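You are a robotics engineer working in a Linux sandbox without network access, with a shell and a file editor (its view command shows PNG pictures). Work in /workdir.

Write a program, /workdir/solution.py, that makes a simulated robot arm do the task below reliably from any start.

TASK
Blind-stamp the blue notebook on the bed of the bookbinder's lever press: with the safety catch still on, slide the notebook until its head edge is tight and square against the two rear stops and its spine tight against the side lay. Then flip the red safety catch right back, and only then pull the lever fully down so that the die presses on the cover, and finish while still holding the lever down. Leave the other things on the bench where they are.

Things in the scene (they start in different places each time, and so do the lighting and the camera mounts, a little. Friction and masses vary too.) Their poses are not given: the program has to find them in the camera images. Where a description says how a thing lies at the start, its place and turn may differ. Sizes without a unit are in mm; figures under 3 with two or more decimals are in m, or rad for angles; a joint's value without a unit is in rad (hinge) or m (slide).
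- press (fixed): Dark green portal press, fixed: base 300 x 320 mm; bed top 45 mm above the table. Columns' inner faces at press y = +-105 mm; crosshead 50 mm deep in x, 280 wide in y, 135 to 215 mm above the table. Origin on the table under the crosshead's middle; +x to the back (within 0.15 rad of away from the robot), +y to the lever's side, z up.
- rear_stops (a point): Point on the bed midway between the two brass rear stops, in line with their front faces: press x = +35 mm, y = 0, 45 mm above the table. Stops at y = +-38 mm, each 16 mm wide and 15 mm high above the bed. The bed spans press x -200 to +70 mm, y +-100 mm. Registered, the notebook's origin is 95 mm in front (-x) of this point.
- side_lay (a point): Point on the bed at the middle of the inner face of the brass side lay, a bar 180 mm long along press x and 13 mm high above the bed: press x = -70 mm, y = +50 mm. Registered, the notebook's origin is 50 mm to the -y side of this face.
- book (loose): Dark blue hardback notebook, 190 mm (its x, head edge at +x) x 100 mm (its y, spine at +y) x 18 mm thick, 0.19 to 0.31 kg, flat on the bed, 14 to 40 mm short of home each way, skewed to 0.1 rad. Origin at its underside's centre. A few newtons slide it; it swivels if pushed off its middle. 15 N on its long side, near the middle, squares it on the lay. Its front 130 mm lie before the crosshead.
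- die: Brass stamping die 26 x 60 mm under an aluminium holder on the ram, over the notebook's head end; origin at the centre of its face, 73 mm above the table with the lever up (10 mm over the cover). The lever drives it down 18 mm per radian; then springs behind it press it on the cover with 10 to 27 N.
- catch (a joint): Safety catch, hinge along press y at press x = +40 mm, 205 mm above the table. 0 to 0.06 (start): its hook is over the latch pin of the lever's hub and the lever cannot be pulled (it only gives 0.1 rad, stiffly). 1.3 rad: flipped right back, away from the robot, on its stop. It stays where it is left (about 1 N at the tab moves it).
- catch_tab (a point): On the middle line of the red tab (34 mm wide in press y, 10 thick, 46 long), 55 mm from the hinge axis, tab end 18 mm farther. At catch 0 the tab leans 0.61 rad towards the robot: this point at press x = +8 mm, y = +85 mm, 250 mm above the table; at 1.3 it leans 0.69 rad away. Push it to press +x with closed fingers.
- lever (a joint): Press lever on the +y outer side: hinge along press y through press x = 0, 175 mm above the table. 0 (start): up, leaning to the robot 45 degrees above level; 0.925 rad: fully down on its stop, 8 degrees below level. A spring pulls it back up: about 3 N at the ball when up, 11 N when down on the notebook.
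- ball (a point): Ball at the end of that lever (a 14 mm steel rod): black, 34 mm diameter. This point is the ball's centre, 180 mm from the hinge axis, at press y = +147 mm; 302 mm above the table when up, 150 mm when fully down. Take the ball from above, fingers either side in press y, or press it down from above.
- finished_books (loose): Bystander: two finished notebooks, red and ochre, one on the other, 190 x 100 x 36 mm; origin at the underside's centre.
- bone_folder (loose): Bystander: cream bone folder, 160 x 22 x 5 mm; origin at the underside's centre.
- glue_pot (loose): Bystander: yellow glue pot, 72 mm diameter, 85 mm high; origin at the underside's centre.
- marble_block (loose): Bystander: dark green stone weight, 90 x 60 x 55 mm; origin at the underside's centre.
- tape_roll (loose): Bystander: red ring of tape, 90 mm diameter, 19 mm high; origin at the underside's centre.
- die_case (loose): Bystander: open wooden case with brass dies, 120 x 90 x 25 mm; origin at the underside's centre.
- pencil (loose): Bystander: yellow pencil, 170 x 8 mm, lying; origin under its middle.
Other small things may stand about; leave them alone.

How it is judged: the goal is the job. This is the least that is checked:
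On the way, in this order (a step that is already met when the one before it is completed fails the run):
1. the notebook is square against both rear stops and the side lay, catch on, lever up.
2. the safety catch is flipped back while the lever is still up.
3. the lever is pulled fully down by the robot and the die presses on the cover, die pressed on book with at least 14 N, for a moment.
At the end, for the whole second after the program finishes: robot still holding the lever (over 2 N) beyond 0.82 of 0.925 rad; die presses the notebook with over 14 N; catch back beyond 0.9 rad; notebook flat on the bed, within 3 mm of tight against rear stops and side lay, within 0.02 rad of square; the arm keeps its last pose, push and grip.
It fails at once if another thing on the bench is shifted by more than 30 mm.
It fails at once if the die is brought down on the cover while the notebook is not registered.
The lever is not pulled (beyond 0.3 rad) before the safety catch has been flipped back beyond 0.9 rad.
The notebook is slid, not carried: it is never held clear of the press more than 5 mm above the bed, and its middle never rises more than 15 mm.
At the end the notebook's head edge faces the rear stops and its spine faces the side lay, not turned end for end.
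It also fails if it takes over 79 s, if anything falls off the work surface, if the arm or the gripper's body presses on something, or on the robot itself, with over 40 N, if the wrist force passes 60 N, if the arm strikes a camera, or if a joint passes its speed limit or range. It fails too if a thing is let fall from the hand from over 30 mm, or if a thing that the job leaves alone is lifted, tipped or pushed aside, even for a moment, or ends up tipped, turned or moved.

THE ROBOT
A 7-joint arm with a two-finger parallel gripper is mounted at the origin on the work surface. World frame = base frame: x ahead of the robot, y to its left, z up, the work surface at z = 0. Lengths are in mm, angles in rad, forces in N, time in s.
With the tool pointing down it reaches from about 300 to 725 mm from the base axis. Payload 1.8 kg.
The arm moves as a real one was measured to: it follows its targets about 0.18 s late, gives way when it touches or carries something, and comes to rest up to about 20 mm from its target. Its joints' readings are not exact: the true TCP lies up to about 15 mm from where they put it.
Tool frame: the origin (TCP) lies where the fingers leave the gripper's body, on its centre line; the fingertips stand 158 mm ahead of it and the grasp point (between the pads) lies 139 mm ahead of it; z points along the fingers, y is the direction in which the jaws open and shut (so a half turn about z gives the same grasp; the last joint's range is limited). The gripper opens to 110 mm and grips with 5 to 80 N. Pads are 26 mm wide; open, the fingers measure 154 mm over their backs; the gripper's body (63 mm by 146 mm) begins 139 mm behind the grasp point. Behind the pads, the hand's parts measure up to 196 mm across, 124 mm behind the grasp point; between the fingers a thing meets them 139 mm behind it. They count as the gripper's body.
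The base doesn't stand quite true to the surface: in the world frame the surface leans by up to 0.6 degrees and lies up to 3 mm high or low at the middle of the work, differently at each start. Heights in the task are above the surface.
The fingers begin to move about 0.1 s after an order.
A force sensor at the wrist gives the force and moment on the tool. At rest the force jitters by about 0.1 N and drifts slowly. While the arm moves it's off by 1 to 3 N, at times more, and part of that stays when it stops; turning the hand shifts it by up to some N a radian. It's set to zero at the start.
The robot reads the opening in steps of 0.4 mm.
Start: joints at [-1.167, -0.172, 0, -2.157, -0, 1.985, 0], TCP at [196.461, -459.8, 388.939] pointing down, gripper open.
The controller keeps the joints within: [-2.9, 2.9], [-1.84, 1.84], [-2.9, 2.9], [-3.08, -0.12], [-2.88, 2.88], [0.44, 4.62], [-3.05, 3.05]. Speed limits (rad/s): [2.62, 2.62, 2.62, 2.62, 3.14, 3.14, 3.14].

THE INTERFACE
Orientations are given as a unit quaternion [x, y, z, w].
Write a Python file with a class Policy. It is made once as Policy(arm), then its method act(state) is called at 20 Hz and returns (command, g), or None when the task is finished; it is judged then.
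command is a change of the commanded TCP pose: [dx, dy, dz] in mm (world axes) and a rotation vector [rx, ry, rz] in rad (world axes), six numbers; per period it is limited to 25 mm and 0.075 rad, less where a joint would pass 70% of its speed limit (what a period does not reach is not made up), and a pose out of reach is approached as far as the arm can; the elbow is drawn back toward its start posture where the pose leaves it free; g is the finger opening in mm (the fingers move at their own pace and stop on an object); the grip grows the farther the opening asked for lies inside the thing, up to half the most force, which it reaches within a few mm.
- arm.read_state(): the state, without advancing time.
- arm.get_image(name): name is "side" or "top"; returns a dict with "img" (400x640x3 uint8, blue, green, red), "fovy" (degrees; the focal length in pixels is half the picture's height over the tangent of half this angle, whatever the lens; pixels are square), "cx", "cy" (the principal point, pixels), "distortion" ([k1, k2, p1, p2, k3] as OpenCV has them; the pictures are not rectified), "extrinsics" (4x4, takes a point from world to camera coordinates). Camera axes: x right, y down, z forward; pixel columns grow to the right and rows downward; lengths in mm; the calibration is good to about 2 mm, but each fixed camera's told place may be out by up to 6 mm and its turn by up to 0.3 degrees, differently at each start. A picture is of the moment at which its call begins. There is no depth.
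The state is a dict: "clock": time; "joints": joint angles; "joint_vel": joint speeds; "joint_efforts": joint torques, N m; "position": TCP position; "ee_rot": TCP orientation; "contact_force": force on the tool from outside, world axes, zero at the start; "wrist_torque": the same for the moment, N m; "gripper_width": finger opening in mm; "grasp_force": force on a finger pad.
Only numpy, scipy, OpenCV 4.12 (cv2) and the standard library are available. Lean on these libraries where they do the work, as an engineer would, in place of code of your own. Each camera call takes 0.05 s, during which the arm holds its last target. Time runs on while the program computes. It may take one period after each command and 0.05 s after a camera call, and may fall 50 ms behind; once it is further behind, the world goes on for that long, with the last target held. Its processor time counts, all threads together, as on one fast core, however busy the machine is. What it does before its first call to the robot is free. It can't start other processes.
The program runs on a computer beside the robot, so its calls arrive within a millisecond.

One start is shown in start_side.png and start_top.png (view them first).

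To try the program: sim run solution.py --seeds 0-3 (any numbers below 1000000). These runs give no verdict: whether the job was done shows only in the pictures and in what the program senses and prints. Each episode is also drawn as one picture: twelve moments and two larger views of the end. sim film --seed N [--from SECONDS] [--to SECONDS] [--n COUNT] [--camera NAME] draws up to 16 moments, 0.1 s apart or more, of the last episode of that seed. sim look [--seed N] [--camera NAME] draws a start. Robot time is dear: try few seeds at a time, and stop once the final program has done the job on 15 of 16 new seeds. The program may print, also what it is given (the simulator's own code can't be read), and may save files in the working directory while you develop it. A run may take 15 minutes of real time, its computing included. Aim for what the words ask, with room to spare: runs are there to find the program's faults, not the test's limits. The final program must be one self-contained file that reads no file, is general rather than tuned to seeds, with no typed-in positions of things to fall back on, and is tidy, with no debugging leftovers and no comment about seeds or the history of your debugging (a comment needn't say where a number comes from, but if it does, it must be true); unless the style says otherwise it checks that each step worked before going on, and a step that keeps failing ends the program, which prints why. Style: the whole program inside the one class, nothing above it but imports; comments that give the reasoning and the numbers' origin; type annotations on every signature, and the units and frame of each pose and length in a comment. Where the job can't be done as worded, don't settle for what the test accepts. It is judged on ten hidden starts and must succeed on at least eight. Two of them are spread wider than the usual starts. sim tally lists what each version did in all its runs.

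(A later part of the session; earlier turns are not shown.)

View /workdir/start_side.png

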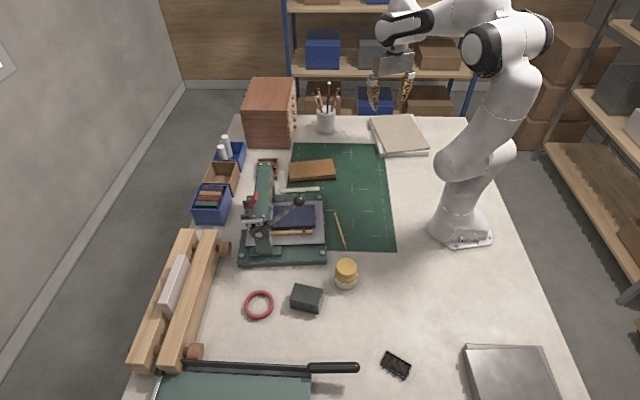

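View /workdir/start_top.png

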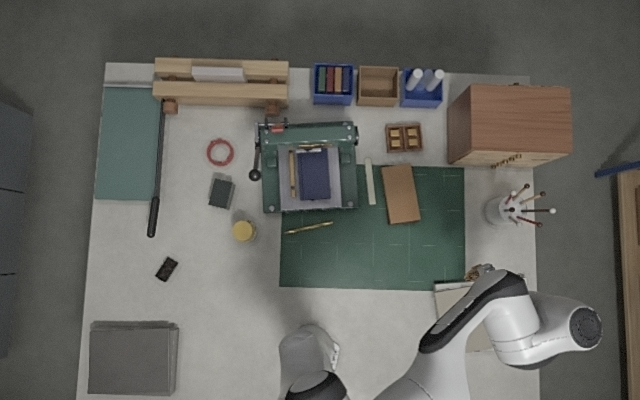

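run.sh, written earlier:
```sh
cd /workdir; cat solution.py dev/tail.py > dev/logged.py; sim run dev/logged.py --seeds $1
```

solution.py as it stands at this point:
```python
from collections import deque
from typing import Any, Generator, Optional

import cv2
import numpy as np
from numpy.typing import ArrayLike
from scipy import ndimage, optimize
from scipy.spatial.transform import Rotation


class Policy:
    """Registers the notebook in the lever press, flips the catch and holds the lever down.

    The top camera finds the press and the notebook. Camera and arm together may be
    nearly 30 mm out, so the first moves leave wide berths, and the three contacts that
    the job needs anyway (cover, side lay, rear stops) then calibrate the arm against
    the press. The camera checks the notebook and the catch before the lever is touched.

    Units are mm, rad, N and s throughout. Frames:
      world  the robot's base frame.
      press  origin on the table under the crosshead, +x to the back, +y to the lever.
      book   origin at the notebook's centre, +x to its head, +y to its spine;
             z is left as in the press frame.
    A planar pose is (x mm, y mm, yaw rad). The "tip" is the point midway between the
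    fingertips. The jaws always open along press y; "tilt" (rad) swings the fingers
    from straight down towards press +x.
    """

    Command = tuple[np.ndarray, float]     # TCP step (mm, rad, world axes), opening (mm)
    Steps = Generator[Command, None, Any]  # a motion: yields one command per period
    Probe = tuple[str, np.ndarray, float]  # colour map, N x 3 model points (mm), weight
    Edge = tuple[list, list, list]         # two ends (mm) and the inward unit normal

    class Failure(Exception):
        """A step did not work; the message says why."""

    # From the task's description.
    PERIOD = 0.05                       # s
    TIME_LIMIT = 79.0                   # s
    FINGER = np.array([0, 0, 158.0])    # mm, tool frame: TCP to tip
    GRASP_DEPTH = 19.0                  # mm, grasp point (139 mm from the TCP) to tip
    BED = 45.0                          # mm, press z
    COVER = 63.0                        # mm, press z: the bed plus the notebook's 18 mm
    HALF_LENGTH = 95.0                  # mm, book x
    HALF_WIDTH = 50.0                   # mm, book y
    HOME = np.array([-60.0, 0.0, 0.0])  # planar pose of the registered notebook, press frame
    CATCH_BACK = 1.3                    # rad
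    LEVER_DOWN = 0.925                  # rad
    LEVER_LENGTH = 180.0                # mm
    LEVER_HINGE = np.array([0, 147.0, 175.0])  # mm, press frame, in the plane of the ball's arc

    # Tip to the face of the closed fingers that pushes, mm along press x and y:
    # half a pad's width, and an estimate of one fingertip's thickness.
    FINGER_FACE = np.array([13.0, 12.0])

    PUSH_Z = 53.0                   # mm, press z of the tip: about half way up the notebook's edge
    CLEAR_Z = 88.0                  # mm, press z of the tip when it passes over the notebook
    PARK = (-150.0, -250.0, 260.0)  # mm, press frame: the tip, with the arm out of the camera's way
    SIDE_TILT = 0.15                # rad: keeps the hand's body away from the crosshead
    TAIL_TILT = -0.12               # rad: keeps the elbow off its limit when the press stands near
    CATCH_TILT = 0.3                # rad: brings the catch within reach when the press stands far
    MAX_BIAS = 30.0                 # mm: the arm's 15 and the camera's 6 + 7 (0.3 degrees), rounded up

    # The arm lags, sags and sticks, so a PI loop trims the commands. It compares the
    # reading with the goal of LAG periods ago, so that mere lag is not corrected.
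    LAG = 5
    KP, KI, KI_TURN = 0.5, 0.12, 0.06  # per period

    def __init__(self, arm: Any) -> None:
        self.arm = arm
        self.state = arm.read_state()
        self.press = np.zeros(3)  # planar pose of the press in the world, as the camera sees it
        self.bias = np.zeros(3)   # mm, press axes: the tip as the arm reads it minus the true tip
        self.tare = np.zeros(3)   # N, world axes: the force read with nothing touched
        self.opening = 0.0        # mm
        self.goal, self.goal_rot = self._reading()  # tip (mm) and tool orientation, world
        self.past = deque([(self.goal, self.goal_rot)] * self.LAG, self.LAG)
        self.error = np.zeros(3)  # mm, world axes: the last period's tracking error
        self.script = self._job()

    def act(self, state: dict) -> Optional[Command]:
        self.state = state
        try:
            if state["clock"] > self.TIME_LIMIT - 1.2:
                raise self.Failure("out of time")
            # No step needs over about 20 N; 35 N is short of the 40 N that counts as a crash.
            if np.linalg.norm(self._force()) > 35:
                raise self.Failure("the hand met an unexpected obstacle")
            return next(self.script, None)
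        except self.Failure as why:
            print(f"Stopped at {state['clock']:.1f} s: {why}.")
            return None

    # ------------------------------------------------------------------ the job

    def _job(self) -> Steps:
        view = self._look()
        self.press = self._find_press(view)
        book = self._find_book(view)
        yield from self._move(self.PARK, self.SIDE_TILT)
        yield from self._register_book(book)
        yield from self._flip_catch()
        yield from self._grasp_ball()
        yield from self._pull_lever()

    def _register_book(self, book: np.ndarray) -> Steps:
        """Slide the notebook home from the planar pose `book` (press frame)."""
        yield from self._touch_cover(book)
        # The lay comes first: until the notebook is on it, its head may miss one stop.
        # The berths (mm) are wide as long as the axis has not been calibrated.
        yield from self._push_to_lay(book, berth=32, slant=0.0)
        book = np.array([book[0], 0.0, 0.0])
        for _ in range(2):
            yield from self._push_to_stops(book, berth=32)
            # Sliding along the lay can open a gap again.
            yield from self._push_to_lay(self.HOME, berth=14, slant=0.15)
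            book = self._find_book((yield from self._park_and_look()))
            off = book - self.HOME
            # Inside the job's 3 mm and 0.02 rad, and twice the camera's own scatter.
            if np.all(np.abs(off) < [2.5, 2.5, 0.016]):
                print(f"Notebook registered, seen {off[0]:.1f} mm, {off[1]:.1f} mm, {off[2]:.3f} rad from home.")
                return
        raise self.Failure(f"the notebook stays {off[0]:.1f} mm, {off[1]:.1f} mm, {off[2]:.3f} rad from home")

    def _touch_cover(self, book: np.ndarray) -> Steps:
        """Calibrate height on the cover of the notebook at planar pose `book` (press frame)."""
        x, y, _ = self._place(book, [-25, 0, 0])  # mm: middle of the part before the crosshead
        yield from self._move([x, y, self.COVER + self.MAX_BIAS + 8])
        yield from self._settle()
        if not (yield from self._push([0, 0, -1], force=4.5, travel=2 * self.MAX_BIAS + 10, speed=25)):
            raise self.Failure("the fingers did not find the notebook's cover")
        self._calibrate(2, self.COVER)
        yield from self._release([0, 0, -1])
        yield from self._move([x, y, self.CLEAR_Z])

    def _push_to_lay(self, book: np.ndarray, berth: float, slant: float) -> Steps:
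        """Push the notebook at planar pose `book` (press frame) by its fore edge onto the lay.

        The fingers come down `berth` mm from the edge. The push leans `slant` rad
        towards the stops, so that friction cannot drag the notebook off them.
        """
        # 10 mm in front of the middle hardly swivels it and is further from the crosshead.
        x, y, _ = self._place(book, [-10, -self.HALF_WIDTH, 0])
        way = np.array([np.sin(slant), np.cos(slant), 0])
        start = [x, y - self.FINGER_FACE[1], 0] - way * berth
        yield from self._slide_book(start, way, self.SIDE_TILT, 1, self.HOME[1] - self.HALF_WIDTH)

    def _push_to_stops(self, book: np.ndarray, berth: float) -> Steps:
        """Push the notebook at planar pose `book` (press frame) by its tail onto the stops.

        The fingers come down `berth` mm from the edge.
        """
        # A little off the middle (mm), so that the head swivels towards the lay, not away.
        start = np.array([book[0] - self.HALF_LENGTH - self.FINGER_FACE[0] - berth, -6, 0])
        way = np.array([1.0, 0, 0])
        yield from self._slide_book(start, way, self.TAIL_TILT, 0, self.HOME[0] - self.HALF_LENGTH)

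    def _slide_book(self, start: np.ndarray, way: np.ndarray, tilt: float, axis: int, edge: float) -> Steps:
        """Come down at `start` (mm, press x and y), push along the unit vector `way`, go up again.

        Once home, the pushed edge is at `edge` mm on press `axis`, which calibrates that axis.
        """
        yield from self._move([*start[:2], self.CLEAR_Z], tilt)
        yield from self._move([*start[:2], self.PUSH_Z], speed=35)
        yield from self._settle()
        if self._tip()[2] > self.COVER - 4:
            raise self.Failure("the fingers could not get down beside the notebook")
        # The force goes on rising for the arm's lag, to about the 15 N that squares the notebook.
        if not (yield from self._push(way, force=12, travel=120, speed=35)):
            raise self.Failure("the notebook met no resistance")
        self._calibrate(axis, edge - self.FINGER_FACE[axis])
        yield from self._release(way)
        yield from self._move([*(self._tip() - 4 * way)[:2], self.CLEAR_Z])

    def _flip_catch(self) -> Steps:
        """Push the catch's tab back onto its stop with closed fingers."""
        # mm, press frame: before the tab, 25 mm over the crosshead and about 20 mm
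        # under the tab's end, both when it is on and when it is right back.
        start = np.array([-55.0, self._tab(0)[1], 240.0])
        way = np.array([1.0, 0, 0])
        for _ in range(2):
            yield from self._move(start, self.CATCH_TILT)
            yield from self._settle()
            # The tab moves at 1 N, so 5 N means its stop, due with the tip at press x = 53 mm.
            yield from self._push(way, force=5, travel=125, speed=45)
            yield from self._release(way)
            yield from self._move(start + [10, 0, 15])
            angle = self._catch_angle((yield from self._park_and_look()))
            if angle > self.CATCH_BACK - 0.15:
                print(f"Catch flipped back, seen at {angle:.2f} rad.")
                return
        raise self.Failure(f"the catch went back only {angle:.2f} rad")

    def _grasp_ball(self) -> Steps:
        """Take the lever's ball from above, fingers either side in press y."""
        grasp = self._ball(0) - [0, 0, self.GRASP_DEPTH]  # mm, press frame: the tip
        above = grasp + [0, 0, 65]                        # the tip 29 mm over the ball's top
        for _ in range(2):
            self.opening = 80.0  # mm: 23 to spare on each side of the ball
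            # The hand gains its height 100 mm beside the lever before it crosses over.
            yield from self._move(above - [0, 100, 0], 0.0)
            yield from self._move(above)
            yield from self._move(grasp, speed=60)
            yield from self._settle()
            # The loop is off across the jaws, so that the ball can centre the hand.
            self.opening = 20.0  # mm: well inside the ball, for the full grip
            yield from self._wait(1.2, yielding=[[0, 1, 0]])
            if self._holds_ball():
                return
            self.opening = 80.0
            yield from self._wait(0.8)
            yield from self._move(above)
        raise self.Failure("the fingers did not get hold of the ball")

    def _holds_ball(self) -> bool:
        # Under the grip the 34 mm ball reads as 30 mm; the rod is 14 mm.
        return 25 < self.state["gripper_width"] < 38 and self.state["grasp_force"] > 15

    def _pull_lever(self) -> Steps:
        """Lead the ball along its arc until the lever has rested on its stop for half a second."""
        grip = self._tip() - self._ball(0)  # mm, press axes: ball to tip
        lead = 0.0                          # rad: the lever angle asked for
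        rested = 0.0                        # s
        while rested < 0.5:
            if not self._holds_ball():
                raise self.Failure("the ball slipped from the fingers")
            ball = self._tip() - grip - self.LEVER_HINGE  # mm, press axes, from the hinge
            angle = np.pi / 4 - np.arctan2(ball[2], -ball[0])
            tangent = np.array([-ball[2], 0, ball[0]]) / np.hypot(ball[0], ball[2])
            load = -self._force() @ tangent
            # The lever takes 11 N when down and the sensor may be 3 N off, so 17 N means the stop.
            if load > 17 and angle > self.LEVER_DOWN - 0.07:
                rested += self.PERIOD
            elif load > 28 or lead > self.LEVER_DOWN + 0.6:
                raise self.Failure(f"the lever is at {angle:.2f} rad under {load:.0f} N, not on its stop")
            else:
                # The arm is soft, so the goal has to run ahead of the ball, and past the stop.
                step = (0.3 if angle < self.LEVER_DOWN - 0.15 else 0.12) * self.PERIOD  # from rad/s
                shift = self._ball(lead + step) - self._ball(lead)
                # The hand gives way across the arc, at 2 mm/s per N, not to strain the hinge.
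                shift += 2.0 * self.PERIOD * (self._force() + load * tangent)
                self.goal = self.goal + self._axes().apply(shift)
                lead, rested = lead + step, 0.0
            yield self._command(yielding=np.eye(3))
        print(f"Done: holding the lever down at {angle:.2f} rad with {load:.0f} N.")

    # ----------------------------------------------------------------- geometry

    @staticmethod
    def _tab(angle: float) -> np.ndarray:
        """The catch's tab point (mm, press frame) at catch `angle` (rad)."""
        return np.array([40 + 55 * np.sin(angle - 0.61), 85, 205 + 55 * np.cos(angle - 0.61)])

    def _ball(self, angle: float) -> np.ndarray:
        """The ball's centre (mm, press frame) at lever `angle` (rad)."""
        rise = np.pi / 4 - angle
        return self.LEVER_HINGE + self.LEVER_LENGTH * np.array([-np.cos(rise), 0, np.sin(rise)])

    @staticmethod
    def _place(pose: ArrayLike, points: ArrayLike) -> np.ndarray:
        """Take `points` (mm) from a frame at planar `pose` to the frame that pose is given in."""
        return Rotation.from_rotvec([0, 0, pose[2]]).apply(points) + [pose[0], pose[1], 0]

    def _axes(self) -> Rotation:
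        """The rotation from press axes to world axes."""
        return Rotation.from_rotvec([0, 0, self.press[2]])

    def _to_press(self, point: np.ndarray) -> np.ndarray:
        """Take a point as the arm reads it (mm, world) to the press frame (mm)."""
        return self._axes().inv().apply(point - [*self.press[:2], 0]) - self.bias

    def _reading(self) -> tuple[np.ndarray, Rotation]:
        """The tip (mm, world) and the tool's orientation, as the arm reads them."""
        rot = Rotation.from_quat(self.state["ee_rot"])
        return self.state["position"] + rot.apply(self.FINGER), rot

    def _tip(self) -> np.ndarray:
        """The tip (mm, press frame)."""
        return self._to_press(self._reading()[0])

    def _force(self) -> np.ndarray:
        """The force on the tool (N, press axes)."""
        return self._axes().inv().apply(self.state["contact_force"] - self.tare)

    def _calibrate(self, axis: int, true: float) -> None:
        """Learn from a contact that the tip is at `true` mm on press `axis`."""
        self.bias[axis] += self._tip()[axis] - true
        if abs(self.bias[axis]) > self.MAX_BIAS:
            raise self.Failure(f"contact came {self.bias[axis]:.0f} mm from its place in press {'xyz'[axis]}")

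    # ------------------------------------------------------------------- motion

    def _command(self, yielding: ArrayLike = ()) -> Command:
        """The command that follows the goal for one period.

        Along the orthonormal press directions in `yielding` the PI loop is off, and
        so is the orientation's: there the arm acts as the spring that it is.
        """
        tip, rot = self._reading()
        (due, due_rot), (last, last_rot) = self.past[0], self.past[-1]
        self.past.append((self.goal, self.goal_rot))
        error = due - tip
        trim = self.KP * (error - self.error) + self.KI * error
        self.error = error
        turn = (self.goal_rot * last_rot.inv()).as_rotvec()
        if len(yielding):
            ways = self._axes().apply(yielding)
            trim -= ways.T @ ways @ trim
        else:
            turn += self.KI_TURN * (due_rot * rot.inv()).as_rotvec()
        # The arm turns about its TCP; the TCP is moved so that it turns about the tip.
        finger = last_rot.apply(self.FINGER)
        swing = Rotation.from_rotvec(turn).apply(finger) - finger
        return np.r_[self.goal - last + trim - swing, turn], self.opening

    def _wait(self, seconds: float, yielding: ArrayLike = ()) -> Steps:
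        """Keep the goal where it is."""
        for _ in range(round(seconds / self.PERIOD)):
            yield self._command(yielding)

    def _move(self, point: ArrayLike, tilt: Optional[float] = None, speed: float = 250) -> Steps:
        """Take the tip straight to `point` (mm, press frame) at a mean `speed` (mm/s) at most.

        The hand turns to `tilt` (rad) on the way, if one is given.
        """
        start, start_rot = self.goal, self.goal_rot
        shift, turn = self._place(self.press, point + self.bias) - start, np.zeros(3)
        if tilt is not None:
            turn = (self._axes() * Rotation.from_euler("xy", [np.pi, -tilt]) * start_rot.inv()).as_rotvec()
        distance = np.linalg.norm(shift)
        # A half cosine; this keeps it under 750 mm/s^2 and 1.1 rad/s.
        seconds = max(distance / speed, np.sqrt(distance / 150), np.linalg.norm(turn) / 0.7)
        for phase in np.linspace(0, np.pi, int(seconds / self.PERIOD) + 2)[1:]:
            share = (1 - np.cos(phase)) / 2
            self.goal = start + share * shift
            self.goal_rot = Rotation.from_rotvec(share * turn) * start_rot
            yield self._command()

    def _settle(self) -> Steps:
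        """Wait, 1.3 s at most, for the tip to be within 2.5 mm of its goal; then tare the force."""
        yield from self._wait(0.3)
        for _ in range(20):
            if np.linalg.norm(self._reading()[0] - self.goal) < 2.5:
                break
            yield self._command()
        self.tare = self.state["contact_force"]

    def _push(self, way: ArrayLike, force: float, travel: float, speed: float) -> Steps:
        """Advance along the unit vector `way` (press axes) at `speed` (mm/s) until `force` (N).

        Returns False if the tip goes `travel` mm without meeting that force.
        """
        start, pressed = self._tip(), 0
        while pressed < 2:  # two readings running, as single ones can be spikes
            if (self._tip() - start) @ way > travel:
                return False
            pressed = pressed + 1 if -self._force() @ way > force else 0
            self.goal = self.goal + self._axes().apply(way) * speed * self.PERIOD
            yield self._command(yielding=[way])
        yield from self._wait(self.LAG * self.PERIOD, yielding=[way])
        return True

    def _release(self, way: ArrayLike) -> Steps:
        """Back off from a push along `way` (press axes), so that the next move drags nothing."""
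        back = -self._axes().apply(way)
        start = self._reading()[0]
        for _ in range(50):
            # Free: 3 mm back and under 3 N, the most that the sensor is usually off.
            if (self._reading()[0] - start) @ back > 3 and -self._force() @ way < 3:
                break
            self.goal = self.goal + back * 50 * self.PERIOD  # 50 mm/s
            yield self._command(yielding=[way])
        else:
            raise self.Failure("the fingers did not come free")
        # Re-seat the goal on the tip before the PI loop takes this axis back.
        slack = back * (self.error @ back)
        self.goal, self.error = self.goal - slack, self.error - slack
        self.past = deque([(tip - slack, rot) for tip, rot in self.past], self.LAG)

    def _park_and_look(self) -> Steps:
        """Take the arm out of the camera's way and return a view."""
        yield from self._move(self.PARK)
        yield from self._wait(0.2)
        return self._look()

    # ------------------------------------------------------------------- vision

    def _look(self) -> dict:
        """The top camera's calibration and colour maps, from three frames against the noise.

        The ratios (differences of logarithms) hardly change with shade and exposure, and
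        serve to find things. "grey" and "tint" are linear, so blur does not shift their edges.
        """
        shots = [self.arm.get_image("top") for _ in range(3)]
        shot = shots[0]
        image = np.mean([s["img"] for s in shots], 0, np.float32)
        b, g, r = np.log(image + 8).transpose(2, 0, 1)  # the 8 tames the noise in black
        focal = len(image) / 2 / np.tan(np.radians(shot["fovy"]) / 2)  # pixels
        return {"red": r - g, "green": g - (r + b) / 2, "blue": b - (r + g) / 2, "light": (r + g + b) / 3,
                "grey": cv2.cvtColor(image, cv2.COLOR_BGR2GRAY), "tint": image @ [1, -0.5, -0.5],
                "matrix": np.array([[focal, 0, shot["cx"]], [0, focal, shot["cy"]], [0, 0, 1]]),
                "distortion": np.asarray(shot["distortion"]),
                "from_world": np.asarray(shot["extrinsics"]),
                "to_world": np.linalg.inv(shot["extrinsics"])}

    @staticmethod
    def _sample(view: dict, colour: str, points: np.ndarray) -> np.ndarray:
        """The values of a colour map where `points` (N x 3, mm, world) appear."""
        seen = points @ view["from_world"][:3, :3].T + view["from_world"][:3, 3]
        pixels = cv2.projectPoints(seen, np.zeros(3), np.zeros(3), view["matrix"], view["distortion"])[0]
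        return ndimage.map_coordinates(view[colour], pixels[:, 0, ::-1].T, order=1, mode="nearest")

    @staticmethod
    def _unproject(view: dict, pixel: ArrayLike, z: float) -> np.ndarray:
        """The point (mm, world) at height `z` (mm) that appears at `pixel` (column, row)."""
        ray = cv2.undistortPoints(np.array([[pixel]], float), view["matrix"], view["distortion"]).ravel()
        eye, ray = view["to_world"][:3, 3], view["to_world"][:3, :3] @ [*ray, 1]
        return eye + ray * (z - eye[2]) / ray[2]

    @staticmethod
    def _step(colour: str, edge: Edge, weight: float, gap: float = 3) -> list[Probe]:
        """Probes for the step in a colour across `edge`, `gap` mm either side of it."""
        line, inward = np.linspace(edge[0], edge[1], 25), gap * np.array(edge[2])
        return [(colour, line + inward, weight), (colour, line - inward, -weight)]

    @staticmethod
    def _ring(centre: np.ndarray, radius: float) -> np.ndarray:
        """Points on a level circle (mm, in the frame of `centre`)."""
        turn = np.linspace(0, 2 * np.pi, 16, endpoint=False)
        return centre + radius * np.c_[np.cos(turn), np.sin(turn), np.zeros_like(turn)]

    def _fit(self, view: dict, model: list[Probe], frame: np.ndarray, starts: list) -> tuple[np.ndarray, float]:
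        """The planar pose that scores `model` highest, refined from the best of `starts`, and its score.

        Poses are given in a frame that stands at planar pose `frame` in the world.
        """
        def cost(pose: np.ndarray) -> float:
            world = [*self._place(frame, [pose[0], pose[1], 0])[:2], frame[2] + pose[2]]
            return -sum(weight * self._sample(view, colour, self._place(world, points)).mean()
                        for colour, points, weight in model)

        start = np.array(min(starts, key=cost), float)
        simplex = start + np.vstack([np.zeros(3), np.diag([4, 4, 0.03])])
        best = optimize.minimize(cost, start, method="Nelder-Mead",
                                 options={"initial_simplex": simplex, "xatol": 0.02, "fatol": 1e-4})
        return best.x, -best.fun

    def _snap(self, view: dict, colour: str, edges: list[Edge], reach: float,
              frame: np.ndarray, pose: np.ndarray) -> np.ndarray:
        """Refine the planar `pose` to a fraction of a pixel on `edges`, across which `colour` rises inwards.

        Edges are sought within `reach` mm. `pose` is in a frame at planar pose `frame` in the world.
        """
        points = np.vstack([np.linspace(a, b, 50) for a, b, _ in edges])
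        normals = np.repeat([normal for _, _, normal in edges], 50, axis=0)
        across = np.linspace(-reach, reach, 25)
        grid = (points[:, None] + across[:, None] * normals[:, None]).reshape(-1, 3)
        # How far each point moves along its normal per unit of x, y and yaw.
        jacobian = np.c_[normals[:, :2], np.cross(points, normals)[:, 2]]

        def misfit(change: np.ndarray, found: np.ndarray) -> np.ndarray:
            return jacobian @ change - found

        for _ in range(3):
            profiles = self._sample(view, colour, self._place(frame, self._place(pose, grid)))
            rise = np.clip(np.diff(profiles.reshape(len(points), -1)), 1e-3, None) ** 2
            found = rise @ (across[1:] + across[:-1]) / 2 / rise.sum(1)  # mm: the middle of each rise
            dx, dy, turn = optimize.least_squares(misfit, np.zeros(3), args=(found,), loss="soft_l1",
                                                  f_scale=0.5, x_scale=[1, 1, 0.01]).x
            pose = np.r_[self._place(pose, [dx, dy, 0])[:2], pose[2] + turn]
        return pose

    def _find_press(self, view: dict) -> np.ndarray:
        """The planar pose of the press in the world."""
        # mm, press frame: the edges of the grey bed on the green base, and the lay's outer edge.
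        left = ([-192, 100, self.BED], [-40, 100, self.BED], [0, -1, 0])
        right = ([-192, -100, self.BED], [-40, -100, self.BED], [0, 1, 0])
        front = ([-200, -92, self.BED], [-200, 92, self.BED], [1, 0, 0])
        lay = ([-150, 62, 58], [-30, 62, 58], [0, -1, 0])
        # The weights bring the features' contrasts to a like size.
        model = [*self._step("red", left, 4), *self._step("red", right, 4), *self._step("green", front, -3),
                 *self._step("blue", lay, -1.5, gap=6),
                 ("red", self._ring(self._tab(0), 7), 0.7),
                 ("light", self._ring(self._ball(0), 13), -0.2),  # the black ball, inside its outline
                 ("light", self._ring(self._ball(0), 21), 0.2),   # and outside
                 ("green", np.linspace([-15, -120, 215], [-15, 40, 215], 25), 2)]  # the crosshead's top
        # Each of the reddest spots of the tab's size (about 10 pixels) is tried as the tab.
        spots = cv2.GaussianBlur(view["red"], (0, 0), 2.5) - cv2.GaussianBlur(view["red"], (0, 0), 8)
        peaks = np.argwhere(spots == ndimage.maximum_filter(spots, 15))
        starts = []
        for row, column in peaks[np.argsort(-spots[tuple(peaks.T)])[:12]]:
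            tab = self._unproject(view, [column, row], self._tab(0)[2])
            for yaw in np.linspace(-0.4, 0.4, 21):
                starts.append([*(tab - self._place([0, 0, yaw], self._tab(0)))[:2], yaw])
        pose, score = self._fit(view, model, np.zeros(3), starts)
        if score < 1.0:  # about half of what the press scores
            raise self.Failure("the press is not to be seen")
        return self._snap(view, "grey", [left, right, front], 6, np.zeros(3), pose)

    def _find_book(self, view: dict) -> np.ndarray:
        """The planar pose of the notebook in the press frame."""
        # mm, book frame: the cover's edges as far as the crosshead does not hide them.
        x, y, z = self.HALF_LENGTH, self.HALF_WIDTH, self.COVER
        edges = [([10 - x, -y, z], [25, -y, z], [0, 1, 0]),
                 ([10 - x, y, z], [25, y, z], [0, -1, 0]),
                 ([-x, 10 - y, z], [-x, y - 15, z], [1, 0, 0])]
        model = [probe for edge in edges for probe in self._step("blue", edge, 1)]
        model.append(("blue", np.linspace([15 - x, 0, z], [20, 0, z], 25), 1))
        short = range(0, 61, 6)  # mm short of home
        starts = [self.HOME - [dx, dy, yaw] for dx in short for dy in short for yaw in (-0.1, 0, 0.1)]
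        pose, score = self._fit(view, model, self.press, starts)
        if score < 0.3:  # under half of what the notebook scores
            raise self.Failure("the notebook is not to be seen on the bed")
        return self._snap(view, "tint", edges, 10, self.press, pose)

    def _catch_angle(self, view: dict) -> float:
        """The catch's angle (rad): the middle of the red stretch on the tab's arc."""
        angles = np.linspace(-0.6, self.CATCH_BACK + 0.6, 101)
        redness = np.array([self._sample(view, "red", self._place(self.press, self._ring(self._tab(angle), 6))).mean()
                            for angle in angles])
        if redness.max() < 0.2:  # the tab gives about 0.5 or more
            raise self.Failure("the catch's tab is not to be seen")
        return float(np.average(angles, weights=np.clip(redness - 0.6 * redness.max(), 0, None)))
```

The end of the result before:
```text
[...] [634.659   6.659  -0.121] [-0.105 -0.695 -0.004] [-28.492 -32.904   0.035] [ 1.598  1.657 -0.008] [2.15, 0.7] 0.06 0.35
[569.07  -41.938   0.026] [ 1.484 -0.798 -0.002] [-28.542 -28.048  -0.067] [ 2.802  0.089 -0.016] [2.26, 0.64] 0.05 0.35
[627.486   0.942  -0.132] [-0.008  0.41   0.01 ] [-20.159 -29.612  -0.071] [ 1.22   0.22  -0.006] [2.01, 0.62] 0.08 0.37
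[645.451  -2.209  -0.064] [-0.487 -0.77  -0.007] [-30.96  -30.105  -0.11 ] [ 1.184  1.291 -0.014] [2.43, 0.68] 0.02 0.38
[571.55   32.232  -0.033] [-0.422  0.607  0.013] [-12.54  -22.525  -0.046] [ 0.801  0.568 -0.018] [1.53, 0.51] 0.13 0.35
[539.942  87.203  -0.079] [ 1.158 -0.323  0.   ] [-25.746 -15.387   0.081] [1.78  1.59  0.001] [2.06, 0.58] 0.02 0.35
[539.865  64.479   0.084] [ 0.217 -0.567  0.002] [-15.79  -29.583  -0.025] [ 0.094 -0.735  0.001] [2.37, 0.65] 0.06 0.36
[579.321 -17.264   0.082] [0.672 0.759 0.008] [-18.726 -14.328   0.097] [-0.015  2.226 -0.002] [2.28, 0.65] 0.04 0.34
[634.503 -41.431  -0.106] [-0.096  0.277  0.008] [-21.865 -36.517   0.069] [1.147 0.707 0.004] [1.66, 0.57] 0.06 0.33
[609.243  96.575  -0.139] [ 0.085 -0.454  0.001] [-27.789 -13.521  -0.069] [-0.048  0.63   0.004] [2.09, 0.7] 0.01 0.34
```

```bash
cd /workdir; sed -i 's/if score < 1.0:  # about half of what the press scores/if score < 0.8:  # the press scores 1.5 or more/; s/if score < 0.3:  # under half of what the notebook scores/if score < 0.25:  # the notebook scores 0.5 or more/; s/if redness.max() < 0.2:  # the tab gives about 0.5 or more/if redness.max() < 0.2:  # grey gives 0 and the green press less/' solution.py
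cat >> dev/tail.py <<'E'
        L=np.array(s.log);q=L[:,15:22]
        print('qmin',q.min(0).round(2),'qmax',q.max(0).round(2),'min tip z',(L[:,3]-L[:,-1]).min().round(1))
E
bash dev/run.sh 4-4; bash dev/run.sh 6-7
```

```text
seed 4: ran (48.5 s, 0.4 s of it while the program computed)
  peaks (forces smoothed over 0.04 s; joint_speed as a share of its limit): {'wrist_N': 19.08, 'joint_speed': 0.28}
  printed:
    Notebook registered, seen -0.6 mm, -0.6 mm, -0.004 rad from home.
    Catch flipped back, seen at 1.33 rad.
    Done: holding the lever down at 0.93 rad with 19 N.
    qmin [-1.17 -0.48 -0.36 -2.53 -0.12  1.65 -0.44] qmax [ 0.3   0.2   0.39 -1.66  0.14  2.64  0.47] min tip z 50.1
    log_627_1 bias [10.6  1.6  6.4]
seed 4 drawn, picture: /workdir/pics/film_20_4.png
1 run
seed 6: ran (48.09 s, 0.39 s of it while the program computed)
  peaks (forces smoothed over 0.04 s; joint_speed as a share of its limit): {'wrist_N': 19.29, 'joint_speed': 0.25}
  printed:
    Notebook registered, seen 1.2 mm, -0.4 mm, -0.004 rad from home.
    Catch flipped back, seen at 1.36 rad.
    Done: holding the lever down at 0.93 rad with 19 N.
    qmin [-1.17 -0.64 -0.39 -2.68 -0.13  1.67 -0.56] qmax [ 0.39  0.02  0.42 -1.88  0.2   2.66  0.45] min tip z 50.4
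    log_571_32 bias [8.6 3.6 6. ]
seed 7: ran (48.51 s, 0.41 s of it while the program computed)
  peaks (forces smoothed over 0.04 s; joint_speed as a share of its limit): {'wrist_N': 19.05, 'joint_speed': 0.3}
  printed:
    Notebook registered, seen -0.7 mm, -0.8 mm, 0.006 rad from home.
    Catch flipped back, seen at 1.27 rad.
    Done: holding the lever down at 0.93 rad with 19 N.
    qmin [-1.17 -0.87 -0.35 -2.78 -0.23  1.67 -0.44] qmax [ 0.54 -0.03  0.51 -1.86  0.27  2.68  0.65] min tip z 51.0
    log_539_87 bias [7.7 4.2 5.2]
seed 6 drawn, picture: /workdir/pics/film_22_6.png
seed 7 drawn, picture: /workdir/pics/film_22_7.png
2 run
```

```bash
cd /workdir; cat solution.py dev/tail.py > dev/stress.py; cat >> dev/stress.py <<'E'
B2=Policy
class Policy(B2):
    n=0
    def __init__(s,arm):
        class A:
            def read_state(_): return arm.read_state()
            def get_image(_,n):
                d=arm.get_image(n);T=np.eye(4);T[:3,3]=[-22,-20,0];d['extrinsics']=d['extrinsics']@T;return d
        super().__init__(A())
    def _find_book(s,v):
        s.n+=1;b=super()._find_book(v);print('seen',b.round(3),s.state['clock'])
        return b-[5,0,0] if s.n==2 else b
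E
sim run dev/stress.py --seeds 5-5
```

```bash
cd /workdir; cat solution.py; awk 'length>120' solution.py
```

```text
seed 5: ran (61.78 s, 0.48 s of it while the program computed)
  peaks (forces smoothed over 0.04 s; joint_speed as a share of its limit): {'wrist_N': 18.6, 'joint_speed': 0.26}
  printed:
    seen [-90.972 -30.055  -0.108] 0.0
    seen [-61.865  -0.865  -0.009] 27.2083
    seen [-61.496  -1.04   -0.012] 41.6583
    Notebook registered, seen -1.5 mm, -1.0 mm, -0.012 rad from home.
    Catch flipped back, seen at 1.31 rad.
    Done: holding the lever down at 0.93 rad with 18 N.
    qmin [-1.17 -0.37 -0.36 -2.44 -0.09  1.66 -0.44] qmax [ 0.28  0.22  0.36 -1.67  0.11  2.64  0.38] min tip z 49.2
    log_667_17 bias [-14.2 -22.    2.8]
seed 5 drawn, picture: /workdir/pics/film_23_5.png
1 run
```

```text
from collections import deque
from typing import Any, Generator, Optional

import cv2
import numpy as np
from numpy.typing import ArrayLike
from scipy import ndimage, optimize
from scipy.spatial.transform import Rotation


class Policy:
    """Registers the notebook in the lever press, flips the catch and holds the lever down.

    The top camera finds the press and the notebook. Camera and arm together may be
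    nearly 30 mm out, so the first moves leave wide berths, and the three contacts that
    the job needs anyway (cover, side lay, rear stops) then calibrate the arm against
    the press. The camera checks the notebook and the catch before the lever is touched.

    Units are mm, rad, N and s throughout. Frames:
      world  the robot's base frame.
      press  origin on the table under the crosshead, +x to the back, +y to the lever.
      book   origin at the notebook's centre, +x to its head, +y to its spine;
             z is left as in the press frame.
    A planar pose is (x mm, y mm, yaw rad). The "tip" is the point midway between the
    fingertips. The jaws always open along press y; "tilt" (rad) swings the fingers
    from straight down towards press +x.
    """

    Command = tuple[np.ndarray, float]     # TCP step (mm, rad, world axes), opening (mm)
    Steps = Generator[Command, None, Any]  # a motion: yields one command per period
    Probe = tuple[str, np.ndarray, float]  # colour map, N x 3 model points (mm), weight
    Edge = tuple[list, list, list]         # two ends (mm) and the inward unit normal

    class Failure(Exception):
        """A step did not work; the message says why."""

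    # From the task's description.
    PERIOD = 0.05                       # s
    TIME_LIMIT = 79.0                   # s
    FINGER = np.array([0, 0, 158.0])    # mm, tool frame: TCP to tip
    GRASP_DEPTH = 19.0                  # mm, grasp point (139 mm from the TCP) to tip
    BED = 45.0                          # mm, press z
    COVER = 63.0                        # mm, press z: the bed plus the notebook's 18 mm
    HALF_LENGTH = 95.0                  # mm, book x
    HALF_WIDTH = 50.0                   # mm, book y
    HOME = np.array([-60.0, 0.0, 0.0])  # planar pose of the registered notebook, press frame
    CATCH_BACK = 1.3                    # rad
    LEVER_DOWN = 0.925                  # rad
    LEVER_LENGTH = 180.0                # mm
    LEVER_HINGE = np.array([0, 147.0, 175.0])  # mm, press frame, in the plane of the ball's arc

    # Tip to the face of the closed fingers that pushes, mm along press x and y:
    # half a pad's width, and an estimate of one fingertip's thickness.
    FINGER_FACE = np.array([13.0, 12.0])

    PUSH_Z = 53.0                   # mm, press z of the tip: about half way up the notebook's edge
    CLEAR_Z = 88.0                  # mm, press z of the tip when it passes over the notebook
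    PARK = (-150.0, -250.0, 260.0)  # mm, press frame: the tip, with the arm out of the camera's way
    SIDE_TILT = 0.15                # rad: keeps the hand's body away from the crosshead
    TAIL_TILT = -0.12               # rad: keeps the elbow off its limit when the press stands near
    CATCH_TILT = 0.3                # rad: brings the catch within reach when the press stands far
    MAX_BIAS = 30.0                 # mm: the arm's 15 and the camera's 6 + 7 (0.3 degrees), rounded up

    # The arm lags, sags and sticks, so a PI loop trims the commands. It compares the
    # reading with the goal of LAG periods ago, so that mere lag is not corrected.
    LAG = 5
    KP, KI, KI_TURN = 0.5, 0.12, 0.06  # per period

    def __init__(self, arm: Any) -> None:
        self.arm = arm
        self.state = arm.read_state()
        self.press = np.zeros(3)  # planar pose of the press in the world, as the camera sees it
        self.bias = np.zeros(3)   # mm, press axes: the tip as the arm reads it minus the true tip
        self.tare = np.zeros(3)   # N, world axes: the force read with nothing touched
        self.opening = 0.0        # mm
        self.goal, self.goal_rot = self._reading()  # tip (mm) and tool orientation, world
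        self.past = deque([(self.goal, self.goal_rot)] * self.LAG, self.LAG)
        self.error = np.zeros(3)  # mm, world axes: the last period's tracking error
        self.script = self._job()

    def act(self, state: dict) -> Optional[Command]:
        self.state = state
        try:
            if state["clock"] > self.TIME_LIMIT - 1.2:
                raise self.Failure("out of time")
            # No step needs over about 20 N; 35 N is short of the 40 N that counts as a crash.
            if np.linalg.norm(self._force()) > 35:
                raise self.Failure("the hand met an unexpected obstacle")
            return next(self.script, None)
        except self.Failure as why:
            print(f"Stopped at {state['clock']:.1f} s: {why}.")
            return None

    # ------------------------------------------------------------------ the job

    def _job(self) -> Steps:
        view = self._look()
        self.press = self._find_press(view)
        book = self._find_book(view)
        yield from self._move(self.PARK, self.SIDE_TILT)
        yield from self._register_book(book)
        yield from self._flip_catch()
        yield from self._grasp_ball()
        yield from self._pull_lever()

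    def _register_book(self, book: np.ndarray) -> Steps:
        """Slide the notebook home from the planar pose `book` (press frame)."""
        yield from self._touch_cover(book)
        # The lay comes first: until the notebook is on it, its head may miss one stop.
        # The berths (mm) are wide as long as the axis has not been calibrated.
        yield from self._push_to_lay(book, berth=32, slant=0.0)
        book = np.array([book[0], 0.0, 0.0])
        for _ in range(2):
            yield from self._push_to_stops(book, berth=32)
            # Sliding along the lay can open a gap again.
            yield from self._push_to_lay(self.HOME, berth=14, slant=0.15)
            book = self._find_book((yield from self._park_and_look()))
            off = book - self.HOME
            # Inside the job's 3 mm and 0.02 rad, and twice the camera's own scatter.
            if np.all(np.abs(off) < [2.5, 2.5, 0.016]):
                print(f"Notebook registered, seen {off[0]:.1f} mm, {off[1]:.1f} mm, {off[2]:.3f} rad from home.")
                return
        raise self.Failure(f"the notebook stays {off[0]:.1f} mm, {off[1]:.1f} mm, {off[2]:.3f} rad from home")

    def _touch_cover(self, book: np.ndarray) -> Steps:
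        """Calibrate height on the cover of the notebook at planar pose `book` (press frame)."""
        x, y, _ = self._place(book, [-25, 0, 0])  # mm: middle of the part before the crosshead
        yield from self._move([x, y, self.COVER + self.MAX_BIAS + 8])
        yield from self._settle()
        if not (yield from self._push([0, 0, -1], force=4.5, travel=2 * self.MAX_BIAS + 10, speed=25)):
            raise self.Failure("the fingers did not find the notebook's cover")
        self._calibrate(2, self.COVER)
        yield from self._release([0, 0, -1])
        yield from self._move([x, y, self.CLEAR_Z])

    def _push_to_lay(self, book: np.ndarray, berth: float, slant: float) -> Steps:
        """Push the notebook at planar pose `book` (press frame) by its fore edge onto the lay.

        The fingers come down `berth` mm from the edge. The push leans `slant` rad
        towards the stops, so that friction cannot drag the notebook off them.
        """
        # 10 mm in front of the middle hardly swivels it and is further from the crosshead.
        x, y, _ = self._place(book, [-10, -self.HALF_WIDTH, 0])
        way = np.array([np.sin(slant), np.cos(slant), 0])
        start = [x, y - self.FINGER_FACE[1], 0] - way * berth
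        yield from self._slide_book(start, way, self.SIDE_TILT, 1, self.HOME[1] - self.HALF_WIDTH)

    def _push_to_stops(self, book: np.ndarray, berth: float) -> Steps:
        """Push the notebook at planar pose `book` (press frame) by its tail onto the stops.

        The fingers come down `berth` mm from the edge.
        """
        # A little off the middle (mm), so that the head swivels towards the lay, not away.
        start = np.array([book[0] - self.HALF_LENGTH - self.FINGER_FACE[0] - berth, -6, 0])
        way = np.array([1.0, 0, 0])
        yield from self._slide_book(start, way, self.TAIL_TILT, 0, self.HOME[0] - self.HALF_LENGTH)

    def _slide_book(self, start: np.ndarray, way: np.ndarray, tilt: float, axis: int, edge: float) -> Steps:
        """Come down at `start` (mm, press x and y), push along the unit vector `way`, go up again.

        Once home, the pushed edge is at `edge` mm on press `axis`, which calibrates that axis.
        """
        yield from self._move([*start[:2], self.CLEAR_Z], tilt)
        yield from self._move([*start[:2], self.PUSH_Z], speed=35)
        yield from self._settle()
        if self._tip()[2] > self.COVER - 4:
            raise self.Failure("the fingers could not get down beside the notebook")
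        # The force goes on rising for the arm's lag, to about the 15 N that squares the notebook.
        if not (yield from self._push(way, force=12, travel=120, speed=35)):
            raise self.Failure("the notebook met no resistance")
        self._calibrate(axis, edge - self.FINGER_FACE[axis])
        yield from self._release(way)
        yield from self._move([*(self._tip() - 4 * way)[:2], self.CLEAR_Z])

    def _flip_catch(self) -> Steps:
        """Push the catch's tab back onto its stop with closed fingers."""
        # mm, press frame: before the tab, 25 mm over the crosshead and about 20 mm
        # under the tab's end, both when it is on and when it is right back.
        start = np.array([-55.0, self._tab(0)[1], 240.0])
        way = np.array([1.0, 0, 0])
        for _ in range(2):
            yield from self._move(start, self.CATCH_TILT)
            yield from self._settle()
            # The tab moves at 1 N, so 5 N means its stop, due with the tip at press x = 53 mm.
            yield from self._push(way, force=5, travel=125, speed=45)
            yield from self._release(way)
            yield from self._move(start + [10, 0, 15])
            angle = self._catch_angle((yield from self._park_and_look()))
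            if angle > self.CATCH_BACK - 0.15:
                print(f"Catch flipped back, seen at {angle:.2f} rad.")
                return
        raise self.Failure(f"the catch went back only {angle:.2f} rad")

    def _grasp_ball(self) -> Steps:
        """Take the lever's ball from above, fingers either side in press y."""
        grasp = self._ball(0) - [0, 0, self.GRASP_DEPTH]  # mm, press frame: the tip
        above = grasp + [0, 0, 65]                        # the tip 29 mm over the ball's top
        for _ in range(2):
            self.opening = 80.0  # mm: 23 to spare on each side of the ball
            # The hand gains its height 100 mm beside the lever before it crosses over.
            yield from self._move(above - [0, 100, 0], 0.0)
            yield from self._move(above)
            yield from self._move(grasp, speed=60)
            yield from self._settle()
            # The loop is off across the jaws, so that the ball can centre the hand.
            self.opening = 20.0  # mm: well inside the ball, for the full grip
            yield from self._wait(1.2, yielding=[[0, 1, 0]])
            if self._holds_ball():
                return
            self.opening = 80.0
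            yield from self._wait(0.8)
            yield from self._move(above)
        raise self.Failure("the fingers did not get hold of the ball")

    def _holds_ball(self) -> bool:
        # Under the grip the 34 mm ball reads as 30 mm; the rod is 14 mm.
        return 25 < self.state["gripper_width"] < 38 and self.state["grasp_force"] > 15

    def _pull_lever(self) -> Steps:
        """Lead the ball along its arc until the lever has rested on its stop for half a second."""
        grip = self._tip() - self._ball(0)  # mm, press axes: ball to tip
        lead = 0.0                          # rad: the lever angle asked for
        rested = 0.0                        # s
        while rested < 0.5:
            if not self._holds_ball():
                raise self.Failure("the ball slipped from the fingers")
            ball = self._tip() - grip - self.LEVER_HINGE  # mm, press axes, from the hinge
            angle = np.pi / 4 - np.arctan2(ball[2], -ball[0])
            tangent = np.array([-ball[2], 0, ball[0]]) / np.hypot(ball[0], ball[2])
            load = -self._force() @ tangent
            # The lever takes 11 N when down and the sensor may be 3 N off, so 17 N means the stop.
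            if load > 17 and angle > self.LEVER_DOWN - 0.07:
                rested += self.PERIOD
            elif load > 28 or lead > self.LEVER_DOWN + 0.6:
                raise self.Failure(f"the lever is at {angle:.2f} rad under {load:.0f} N, not on its stop")
            else:
                # The arm is soft, so the goal has to run ahead of the ball, and past the stop.
                step = (0.3 if angle < self.LEVER_DOWN - 0.15 else 0.12) * self.PERIOD  # from rad/s
                shift = self._ball(lead + step) - self._ball(lead)
                # The hand gives way across the arc, at 2 mm/s per N, not to strain the hinge.
                shift += 2.0 * self.PERIOD * (self._force() + load * tangent)
                self.goal = self.goal + self._axes().apply(shift)
                lead, rested = lead + step, 0.0
            yield self._command(yielding=np.eye(3))
        print(f"Done: holding the lever down at {angle:.2f} rad with {load:.0f} N.")

    # ----------------------------------------------------------------- geometry

    @staticmethod
    def _tab(angle: float) -> np.ndarray:
        """The catch's tab point (mm, press frame) at catch `angle` (rad)."""
        return np.array([40 + 55 * np.sin(angle - 0.61), 85, 205 + 55 * np.cos(angle - 0.61)])

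    def _ball(self, angle: float) -> np.ndarray:
        """The ball's centre (mm, press frame) at lever `angle` (rad)."""
        rise = np.pi / 4 - angle
        return self.LEVER_HINGE + self.LEVER_LENGTH * np.array([-np.cos(rise), 0, np.sin(rise)])

    @staticmethod
    def _place(pose: ArrayLike, points: ArrayLike) -> np.ndarray:
        """Take `points` (mm) from a frame at planar `pose` to the frame that pose is given in."""
        return Rotation.from_rotvec([0, 0, pose[2]]).apply(points) + [pose[0], pose[1], 0]

    def _axes(self) -> Rotation:
        """The rotation from press axes to world axes."""
        return Rotation.from_rotvec([0, 0, self.press[2]])

    def _to_press(self, point: np.ndarray) -> np.ndarray:
        """Take a point as the arm reads it (mm, world) to the press frame (mm)."""
        return self._axes().inv().apply(point - [*self.press[:2], 0]) - self.bias

    def _reading(self) -> tuple[np.ndarray, Rotation]:
        """The tip (mm, world) and the tool's orientation, as the arm reads them."""
        rot = Rotation.from_quat(self.state["ee_rot"])
        return self.state["position"] + rot.apply(self.FINGER), rot

    def _tip(self) -> np.ndarray:
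        """The tip (mm, press frame)."""
        return self._to_press(self._reading()[0])

    def _force(self) -> np.ndarray:
        """The force on the tool (N, press axes)."""
        return self._axes().inv().apply(self.state["contact_force"] - self.tare)

    def _calibrate(self, axis: int, true: float) -> None:
        """Learn from a contact that the tip is at `true` mm on press `axis`."""
        self.bias[axis] += self._tip()[axis] - true
        if abs(self.bias[axis]) > self.MAX_BIAS:
            raise self.Failure(f"contact came {self.bias[axis]:.0f} mm from its place in press {'xyz'[axis]}")

    # ------------------------------------------------------------------- motion

    def _command(self, yielding: ArrayLike = ()) -> Command:
        """The command that follows the goal for one period.

        Along the orthonormal press directions in `yielding` the PI loop is off, and
        so is the orientation's: there the arm acts as the spring that it is.
        """
        tip, rot = self._reading()
        (due, due_rot), (last, last_rot) = self.past[0], self.past[-1]
        self.past.append((self.goal, self.goal_rot))
        error = due - tip
        trim = self.KP * (error - self.error) + self.KI * error
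        self.error = error
        turn = (self.goal_rot * last_rot.inv()).as_rotvec()
        if len(yielding):
            ways = self._axes().apply(yielding)
            trim -= ways.T @ ways @ trim
        else:
            turn += self.KI_TURN * (due_rot * rot.inv()).as_rotvec()
        # The arm turns about its TCP; the TCP is moved so that it turns about the tip.
        finger = last_rot.apply(self.FINGER)
        swing = Rotation.from_rotvec(turn).apply(finger) - finger
        return np.r_[self.goal - last + trim - swing, turn], self.opening

    def _wait(self, seconds: float, yielding: ArrayLike = ()) -> Steps:
        """Keep the goal where it is."""
        for _ in range(round(seconds / self.PERIOD)):
            yield self._command(yielding)

    def _move(self, point: ArrayLike, tilt: Optional[float] = None, speed: float = 250) -> Steps:
        """Take the tip straight to `point` (mm, press frame) at a mean `speed` (mm/s) at most.

        The hand turns to `tilt` (rad) on the way, if one is given.
        """
        start, start_rot = self.goal, self.goal_rot
        shift, turn = self._place(self.press, point + self.bias) - start, np.zeros(3)
        if tilt is not None:
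            turn = (self._axes() * Rotation.from_euler("xy", [np.pi, -tilt]) * start_rot.inv()).as_rotvec()
        distance = np.linalg.norm(shift)
        # A half cosine; this keeps it under 750 mm/s^2 and 1.1 rad/s.
        seconds = max(distance / speed, np.sqrt(distance / 150), np.linalg.norm(turn) / 0.7)
        for phase in np.linspace(0, np.pi, int(seconds / self.PERIOD) + 2)[1:]:
            share = (1 - np.cos(phase)) / 2
            self.goal = start + share * shift
            self.goal_rot = Rotation.from_rotvec(share * turn) * start_rot
            yield self._command()

    def _settle(self) -> Steps:
        """Wait, 1.3 s at most, for the tip to be within 2.5 mm of its goal; then tare the force."""
        yield from self._wait(0.3)
        for _ in range(20):
            if np.linalg.norm(self._reading()[0] - self.goal) < 2.5:
                break
            yield self._command()
        self.tare = self.state["contact_force"]

    def _push(self, way: ArrayLike, force: float, travel: float, speed: float) -> Steps:
        """Advance along the unit vector `way` (press axes) at `speed` (mm/s) until `force` (N).

        Returns False if the tip goes `travel` mm without meeting that force.
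        """
        start, pressed = self._tip(), 0
        while pressed < 2:  # two readings running, as single ones can be spikes
            if (self._tip() - start) @ way > travel:
                return False
            pressed = pressed + 1 if -self._force() @ way > force else 0
            self.goal = self.goal + self._axes().apply(way) * speed * self.PERIOD
            yield self._command(yielding=[way])
        yield from self._wait(self.LAG * self.PERIOD, yielding=[way])
        return True

    def _release(self, way: ArrayLike) -> Steps:
        """Back off from a push along `way` (press axes), so that the next move drags nothing."""
        back = -self._axes().apply(way)
        start = self._reading()[0]
        for _ in range(50):
            # Free: 3 mm back and under 3 N, the most that the sensor is usually off.
            if (self._reading()[0] - start) @ back > 3 and -self._force() @ way < 3:
                break
            self.goal = self.goal + back * 50 * self.PERIOD  # 50 mm/s
            yield self._command(yielding=[way])
        else:
            raise self.Failure("the fingers did not come free")
        # Re-seat the goal on the tip before the PI loop takes this axis back.
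        slack = back * (self.error @ back)
        self.goal, self.error = self.goal - slack, self.error - slack
        self.past = deque([(tip - slack, rot) for tip, rot in self.past], self.LAG)

    def _park_and_look(self) -> Steps:
        """Take the arm out of the camera's way and return a view."""
        yield from self._move(self.PARK)
        yield from self._wait(0.2)
        return self._look()

    # ------------------------------------------------------------------- vision

    def _look(self) -> dict:
        """The top camera's calibration and colour maps, from three frames against the noise.

        The ratios (differences of logarithms) hardly change with shade and exposure, and
        serve to find things. "grey" and "tint" are linear, so blur does not shift their edges.
        """
        shots = [self.arm.get_image("top") for _ in range(3)]
        shot = shots[0]
        image = np.mean([s["img"] for s in shots], 0, np.float32)
        b, g, r = np.log(image + 8).transpose(2, 0, 1)  # the 8 tames the noise in black
        focal = len(image) / 2 / np.tan(np.radians(shot["fovy"]) / 2)  # pixels
        return {"red": r - g, "green": g - (r + b) / 2, "blue": b - (r + g) / 2, "light": (r + g + b) / 3,
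                "grey": cv2.cvtColor(image, cv2.COLOR_BGR2GRAY), "tint": image @ [1, -0.5, -0.5],
                "matrix": np.array([[focal, 0, shot["cx"]], [0, focal, shot["cy"]], [0, 0, 1]]),
                "distortion": np.asarray(shot["distortion"]),
                "from_world": np.asarray(shot["extrinsics"]),
                "to_world": np.linalg.inv(shot["extrinsics"])}

    @staticmethod
    def _sample(view: dict, colour: str, points: np.ndarray) -> np.ndarray:
        """The values of a colour map where `points` (N x 3, mm, world) appear."""
        seen = points @ view["from_world"][:3, :3].T + view["from_world"][:3, 3]
        pixels = cv2.projectPoints(seen, np.zeros(3), np.zeros(3), view["matrix"], view["distortion"])[0]
        return ndimage.map_coordinates(view[colour], pixels[:, 0, ::-1].T, order=1, mode="nearest")

    @staticmethod
    def _unproject(view: dict, pixel: ArrayLike, z: float) -> np.ndarray:
        """The point (mm, world) at height `z` (mm) that appears at `pixel` (column, row)."""
        ray = cv2.undistortPoints(np.array([[pixel]], float), view["matrix"], view["distortion"]).ravel()
        eye, ray = view["to_world"][:3, 3], view["to_world"][:3, :3] @ [*ray, 1]
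        return eye + ray * (z - eye[2]) / ray[2]

    @staticmethod
    def _step(colour: str, edge: Edge, weight: float, gap: float = 3) -> list[Probe]:
        """Probes for the step in a colour across `edge`, `gap` mm either side of it."""
        line, inward = np.linspace(edge[0], edge[1], 25), gap * np.array(edge[2])
        return [(colour, line + inward, weight), (colour, line - inward, -weight)]

    @staticmethod
    def _ring(centre: np.ndarray, radius: float) -> np.ndarray:
        """Points on a level circle (mm, in the frame of `centre`)."""
        turn = np.linspace(0, 2 * np.pi, 16, endpoint=False)
        return centre + radius * np.c_[np.cos(turn), np.sin(turn), np.zeros_like(turn)]

    def _fit(self, view: dict, model: list[Probe], frame: np.ndarray, starts: list) -> tuple[np.ndarray, float]:
        """The planar pose that scores `model` highest, refined from the best of `starts`, and its score.

        Poses are given in a frame that stands at planar pose `frame` in the world.
        """
        def cost(pose: np.ndarray) -> float:
            world = [*self._place(frame, [pose[0], pose[1], 0])[:2], frame[2] + pose[2]]
            return -sum(weight * self._sample(view, colour, self._place(world, points)).mean()
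                        for colour, points, weight in model)

        start = np.array(min(starts, key=cost), float)
        simplex = start + np.vstack([np.zeros(3), np.diag([4, 4, 0.03])])
        best = optimize.minimize(cost, start, method="Nelder-Mead",
                                 options={"initial_simplex": simplex, "xatol": 0.02, "fatol": 1e-4})
        return best.x, -best.fun

    def _snap(self, view: dict, colour: str, edges: list[Edge], reach: float,
              frame: np.ndarray, pose: np.ndarray) -> np.ndarray:
        """Refine the planar `pose` to a fraction of a pixel on `edges`, across which `colour` rises inwards.

        Edges are sought within `reach` mm. `pose` is in a frame at planar pose `frame` in the world.
        """
        points = np.vstack([np.linspace(a, b, 50) for a, b, _ in edges])
        normals = np.repeat([normal for _, _, normal in edges], 50, axis=0)
        across = np.linspace(-reach, reach, 25)
        grid = (points[:, None] + across[:, None] * normals[:, None]).reshape(-1, 3)
        # How far each point moves along its normal per unit of x, y and yaw.
        jacobian = np.c_[normals[:, :2], np.cross(points, normals)[:, 2]]

        def misfit(change: np.ndarray, found: np.ndarray) -> np.ndarray:
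            return jacobian @ change - found

        for _ in range(3):
            profiles = self._sample(view, colour, self._place(frame, self._place(pose, grid)))
            rise = np.clip(np.diff(profiles.reshape(len(points), -1)), 1e-3, None) ** 2
            found = rise @ (across[1:] + across[:-1]) / 2 / rise.sum(1)  # mm: the middle of each rise
            dx, dy, turn = optimize.least_squares(misfit, np.zeros(3), args=(found,), loss="soft_l1",
                                                  f_scale=0.5, x_scale=[1, 1, 0.01]).x
            pose = np.r_[self._place(pose, [dx, dy, 0])[:2], pose[2] + turn]
        return pose

    def _find_press(self, view: dict) -> np.ndarray:
        """The planar pose of the press in the world."""
        # mm, press frame: the edges of the grey bed on the green base, and the lay's outer edge.
        left = ([-192, 100, self.BED], [-40, 100, self.BED], [0, -1, 0])
        right = ([-192, -100, self.BED], [-40, -100, self.BED], [0, 1, 0])
        front = ([-200, -92, self.BED], [-200, 92, self.BED], [1, 0, 0])
        lay = ([-150, 62, 58], [-30, 62, 58], [0, -1, 0])
        # The weights bring the features' contrasts to a like size.
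        model = [*self._step("red", left, 4), *self._step("red", right, 4), *self._step("green", front, -3),
                 *self._step("blue", lay, -1.5, gap=6),
                 ("red", self._ring(self._tab(0), 7), 0.7),
                 ("light", self._ring(self._ball(0), 13), -0.2),  # the black ball, inside its outline
                 ("light", self._ring(self._ball(0), 21), 0.2),   # and outside
                 ("green", np.linspace([-15, -120, 215], [-15, 40, 215], 25), 2)]  # the crosshead's top
        # Each of the reddest spots of the tab's size (about 10 pixels) is tried as the tab.
        spots = cv2.GaussianBlur(view["red"], (0, 0), 2.5) - cv2.GaussianBlur(view["red"], (0, 0), 8)
        peaks = np.argwhere(spots == ndimage.maximum_filter(spots, 15))
        starts = []
        for row, column in peaks[np.argsort(-spots[tuple(peaks.T)])[:12]]:
            tab = self._unproject(view, [column, row], self._tab(0)[2])
            for yaw in np.linspace(-0.4, 0.4, 21):
                starts.append([*(tab - self._place([0, 0, yaw], self._tab(0)))[:2], yaw])
        pose, score = self._fit(view, model, np.zeros(3), starts)
        if score < 0.8:  # the press scores 1.5 or more
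            raise self.Failure("the press is not to be seen")
        return self._snap(view, "grey", [left, right, front], 6, np.zeros(3), pose)

    def _find_book(self, view: dict) -> np.ndarray:
        """The planar pose of the notebook in the press frame."""
        # mm, book frame: the cover's edges as far as the crosshead does not hide them.
        x, y, z = self.HALF_LENGTH, self.HALF_WIDTH, self.COVER
        edges = [([10 - x, -y, z], [25, -y, z], [0, 1, 0]),
                 ([10 - x, y, z], [25, y, z], [0, -1, 0]),
                 ([-x, 10 - y, z], [-x, y - 15, z], [1, 0, 0])]
        model = [probe for edge in edges for probe in self._step("blue", edge, 1)]
        model.append(("blue", np.linspace([15 - x, 0, z], [20, 0, z], 25), 1))
        short = range(0, 61, 6)  # mm short of home
        starts = [self.HOME - [dx, dy, yaw] for dx in short for dy in short for yaw in (-0.1, 0, 0.1)]
        pose, score = self._fit(view, model, self.press, starts)
        if score < 0.25:  # the notebook scores 0.5 or more
            raise self.Failure("the notebook is not to be seen on the bed")
        return self._snap(view, "tint", edges, 10, self.press, pose)

    def _catch_angle(self, view: dict) -> float:
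        """The catch's angle (rad): the middle of the red stretch on the tab's arc."""
        angles = np.linspace(-0.6, self.CATCH_BACK + 0.6, 101)
        redness = np.array([self._sample(view, "red", self._place(self.press, self._ring(self._tab(angle), 6))).mean()
                            for angle in angles])
        if redness.max() < 0.2:  # grey gives 0 and the green press less
            raise self.Failure("the catch's tab is not to be seen")
        return float(np.average(angles, weights=np.clip(redness - 0.6 * redness.max(), 0, None)))
```

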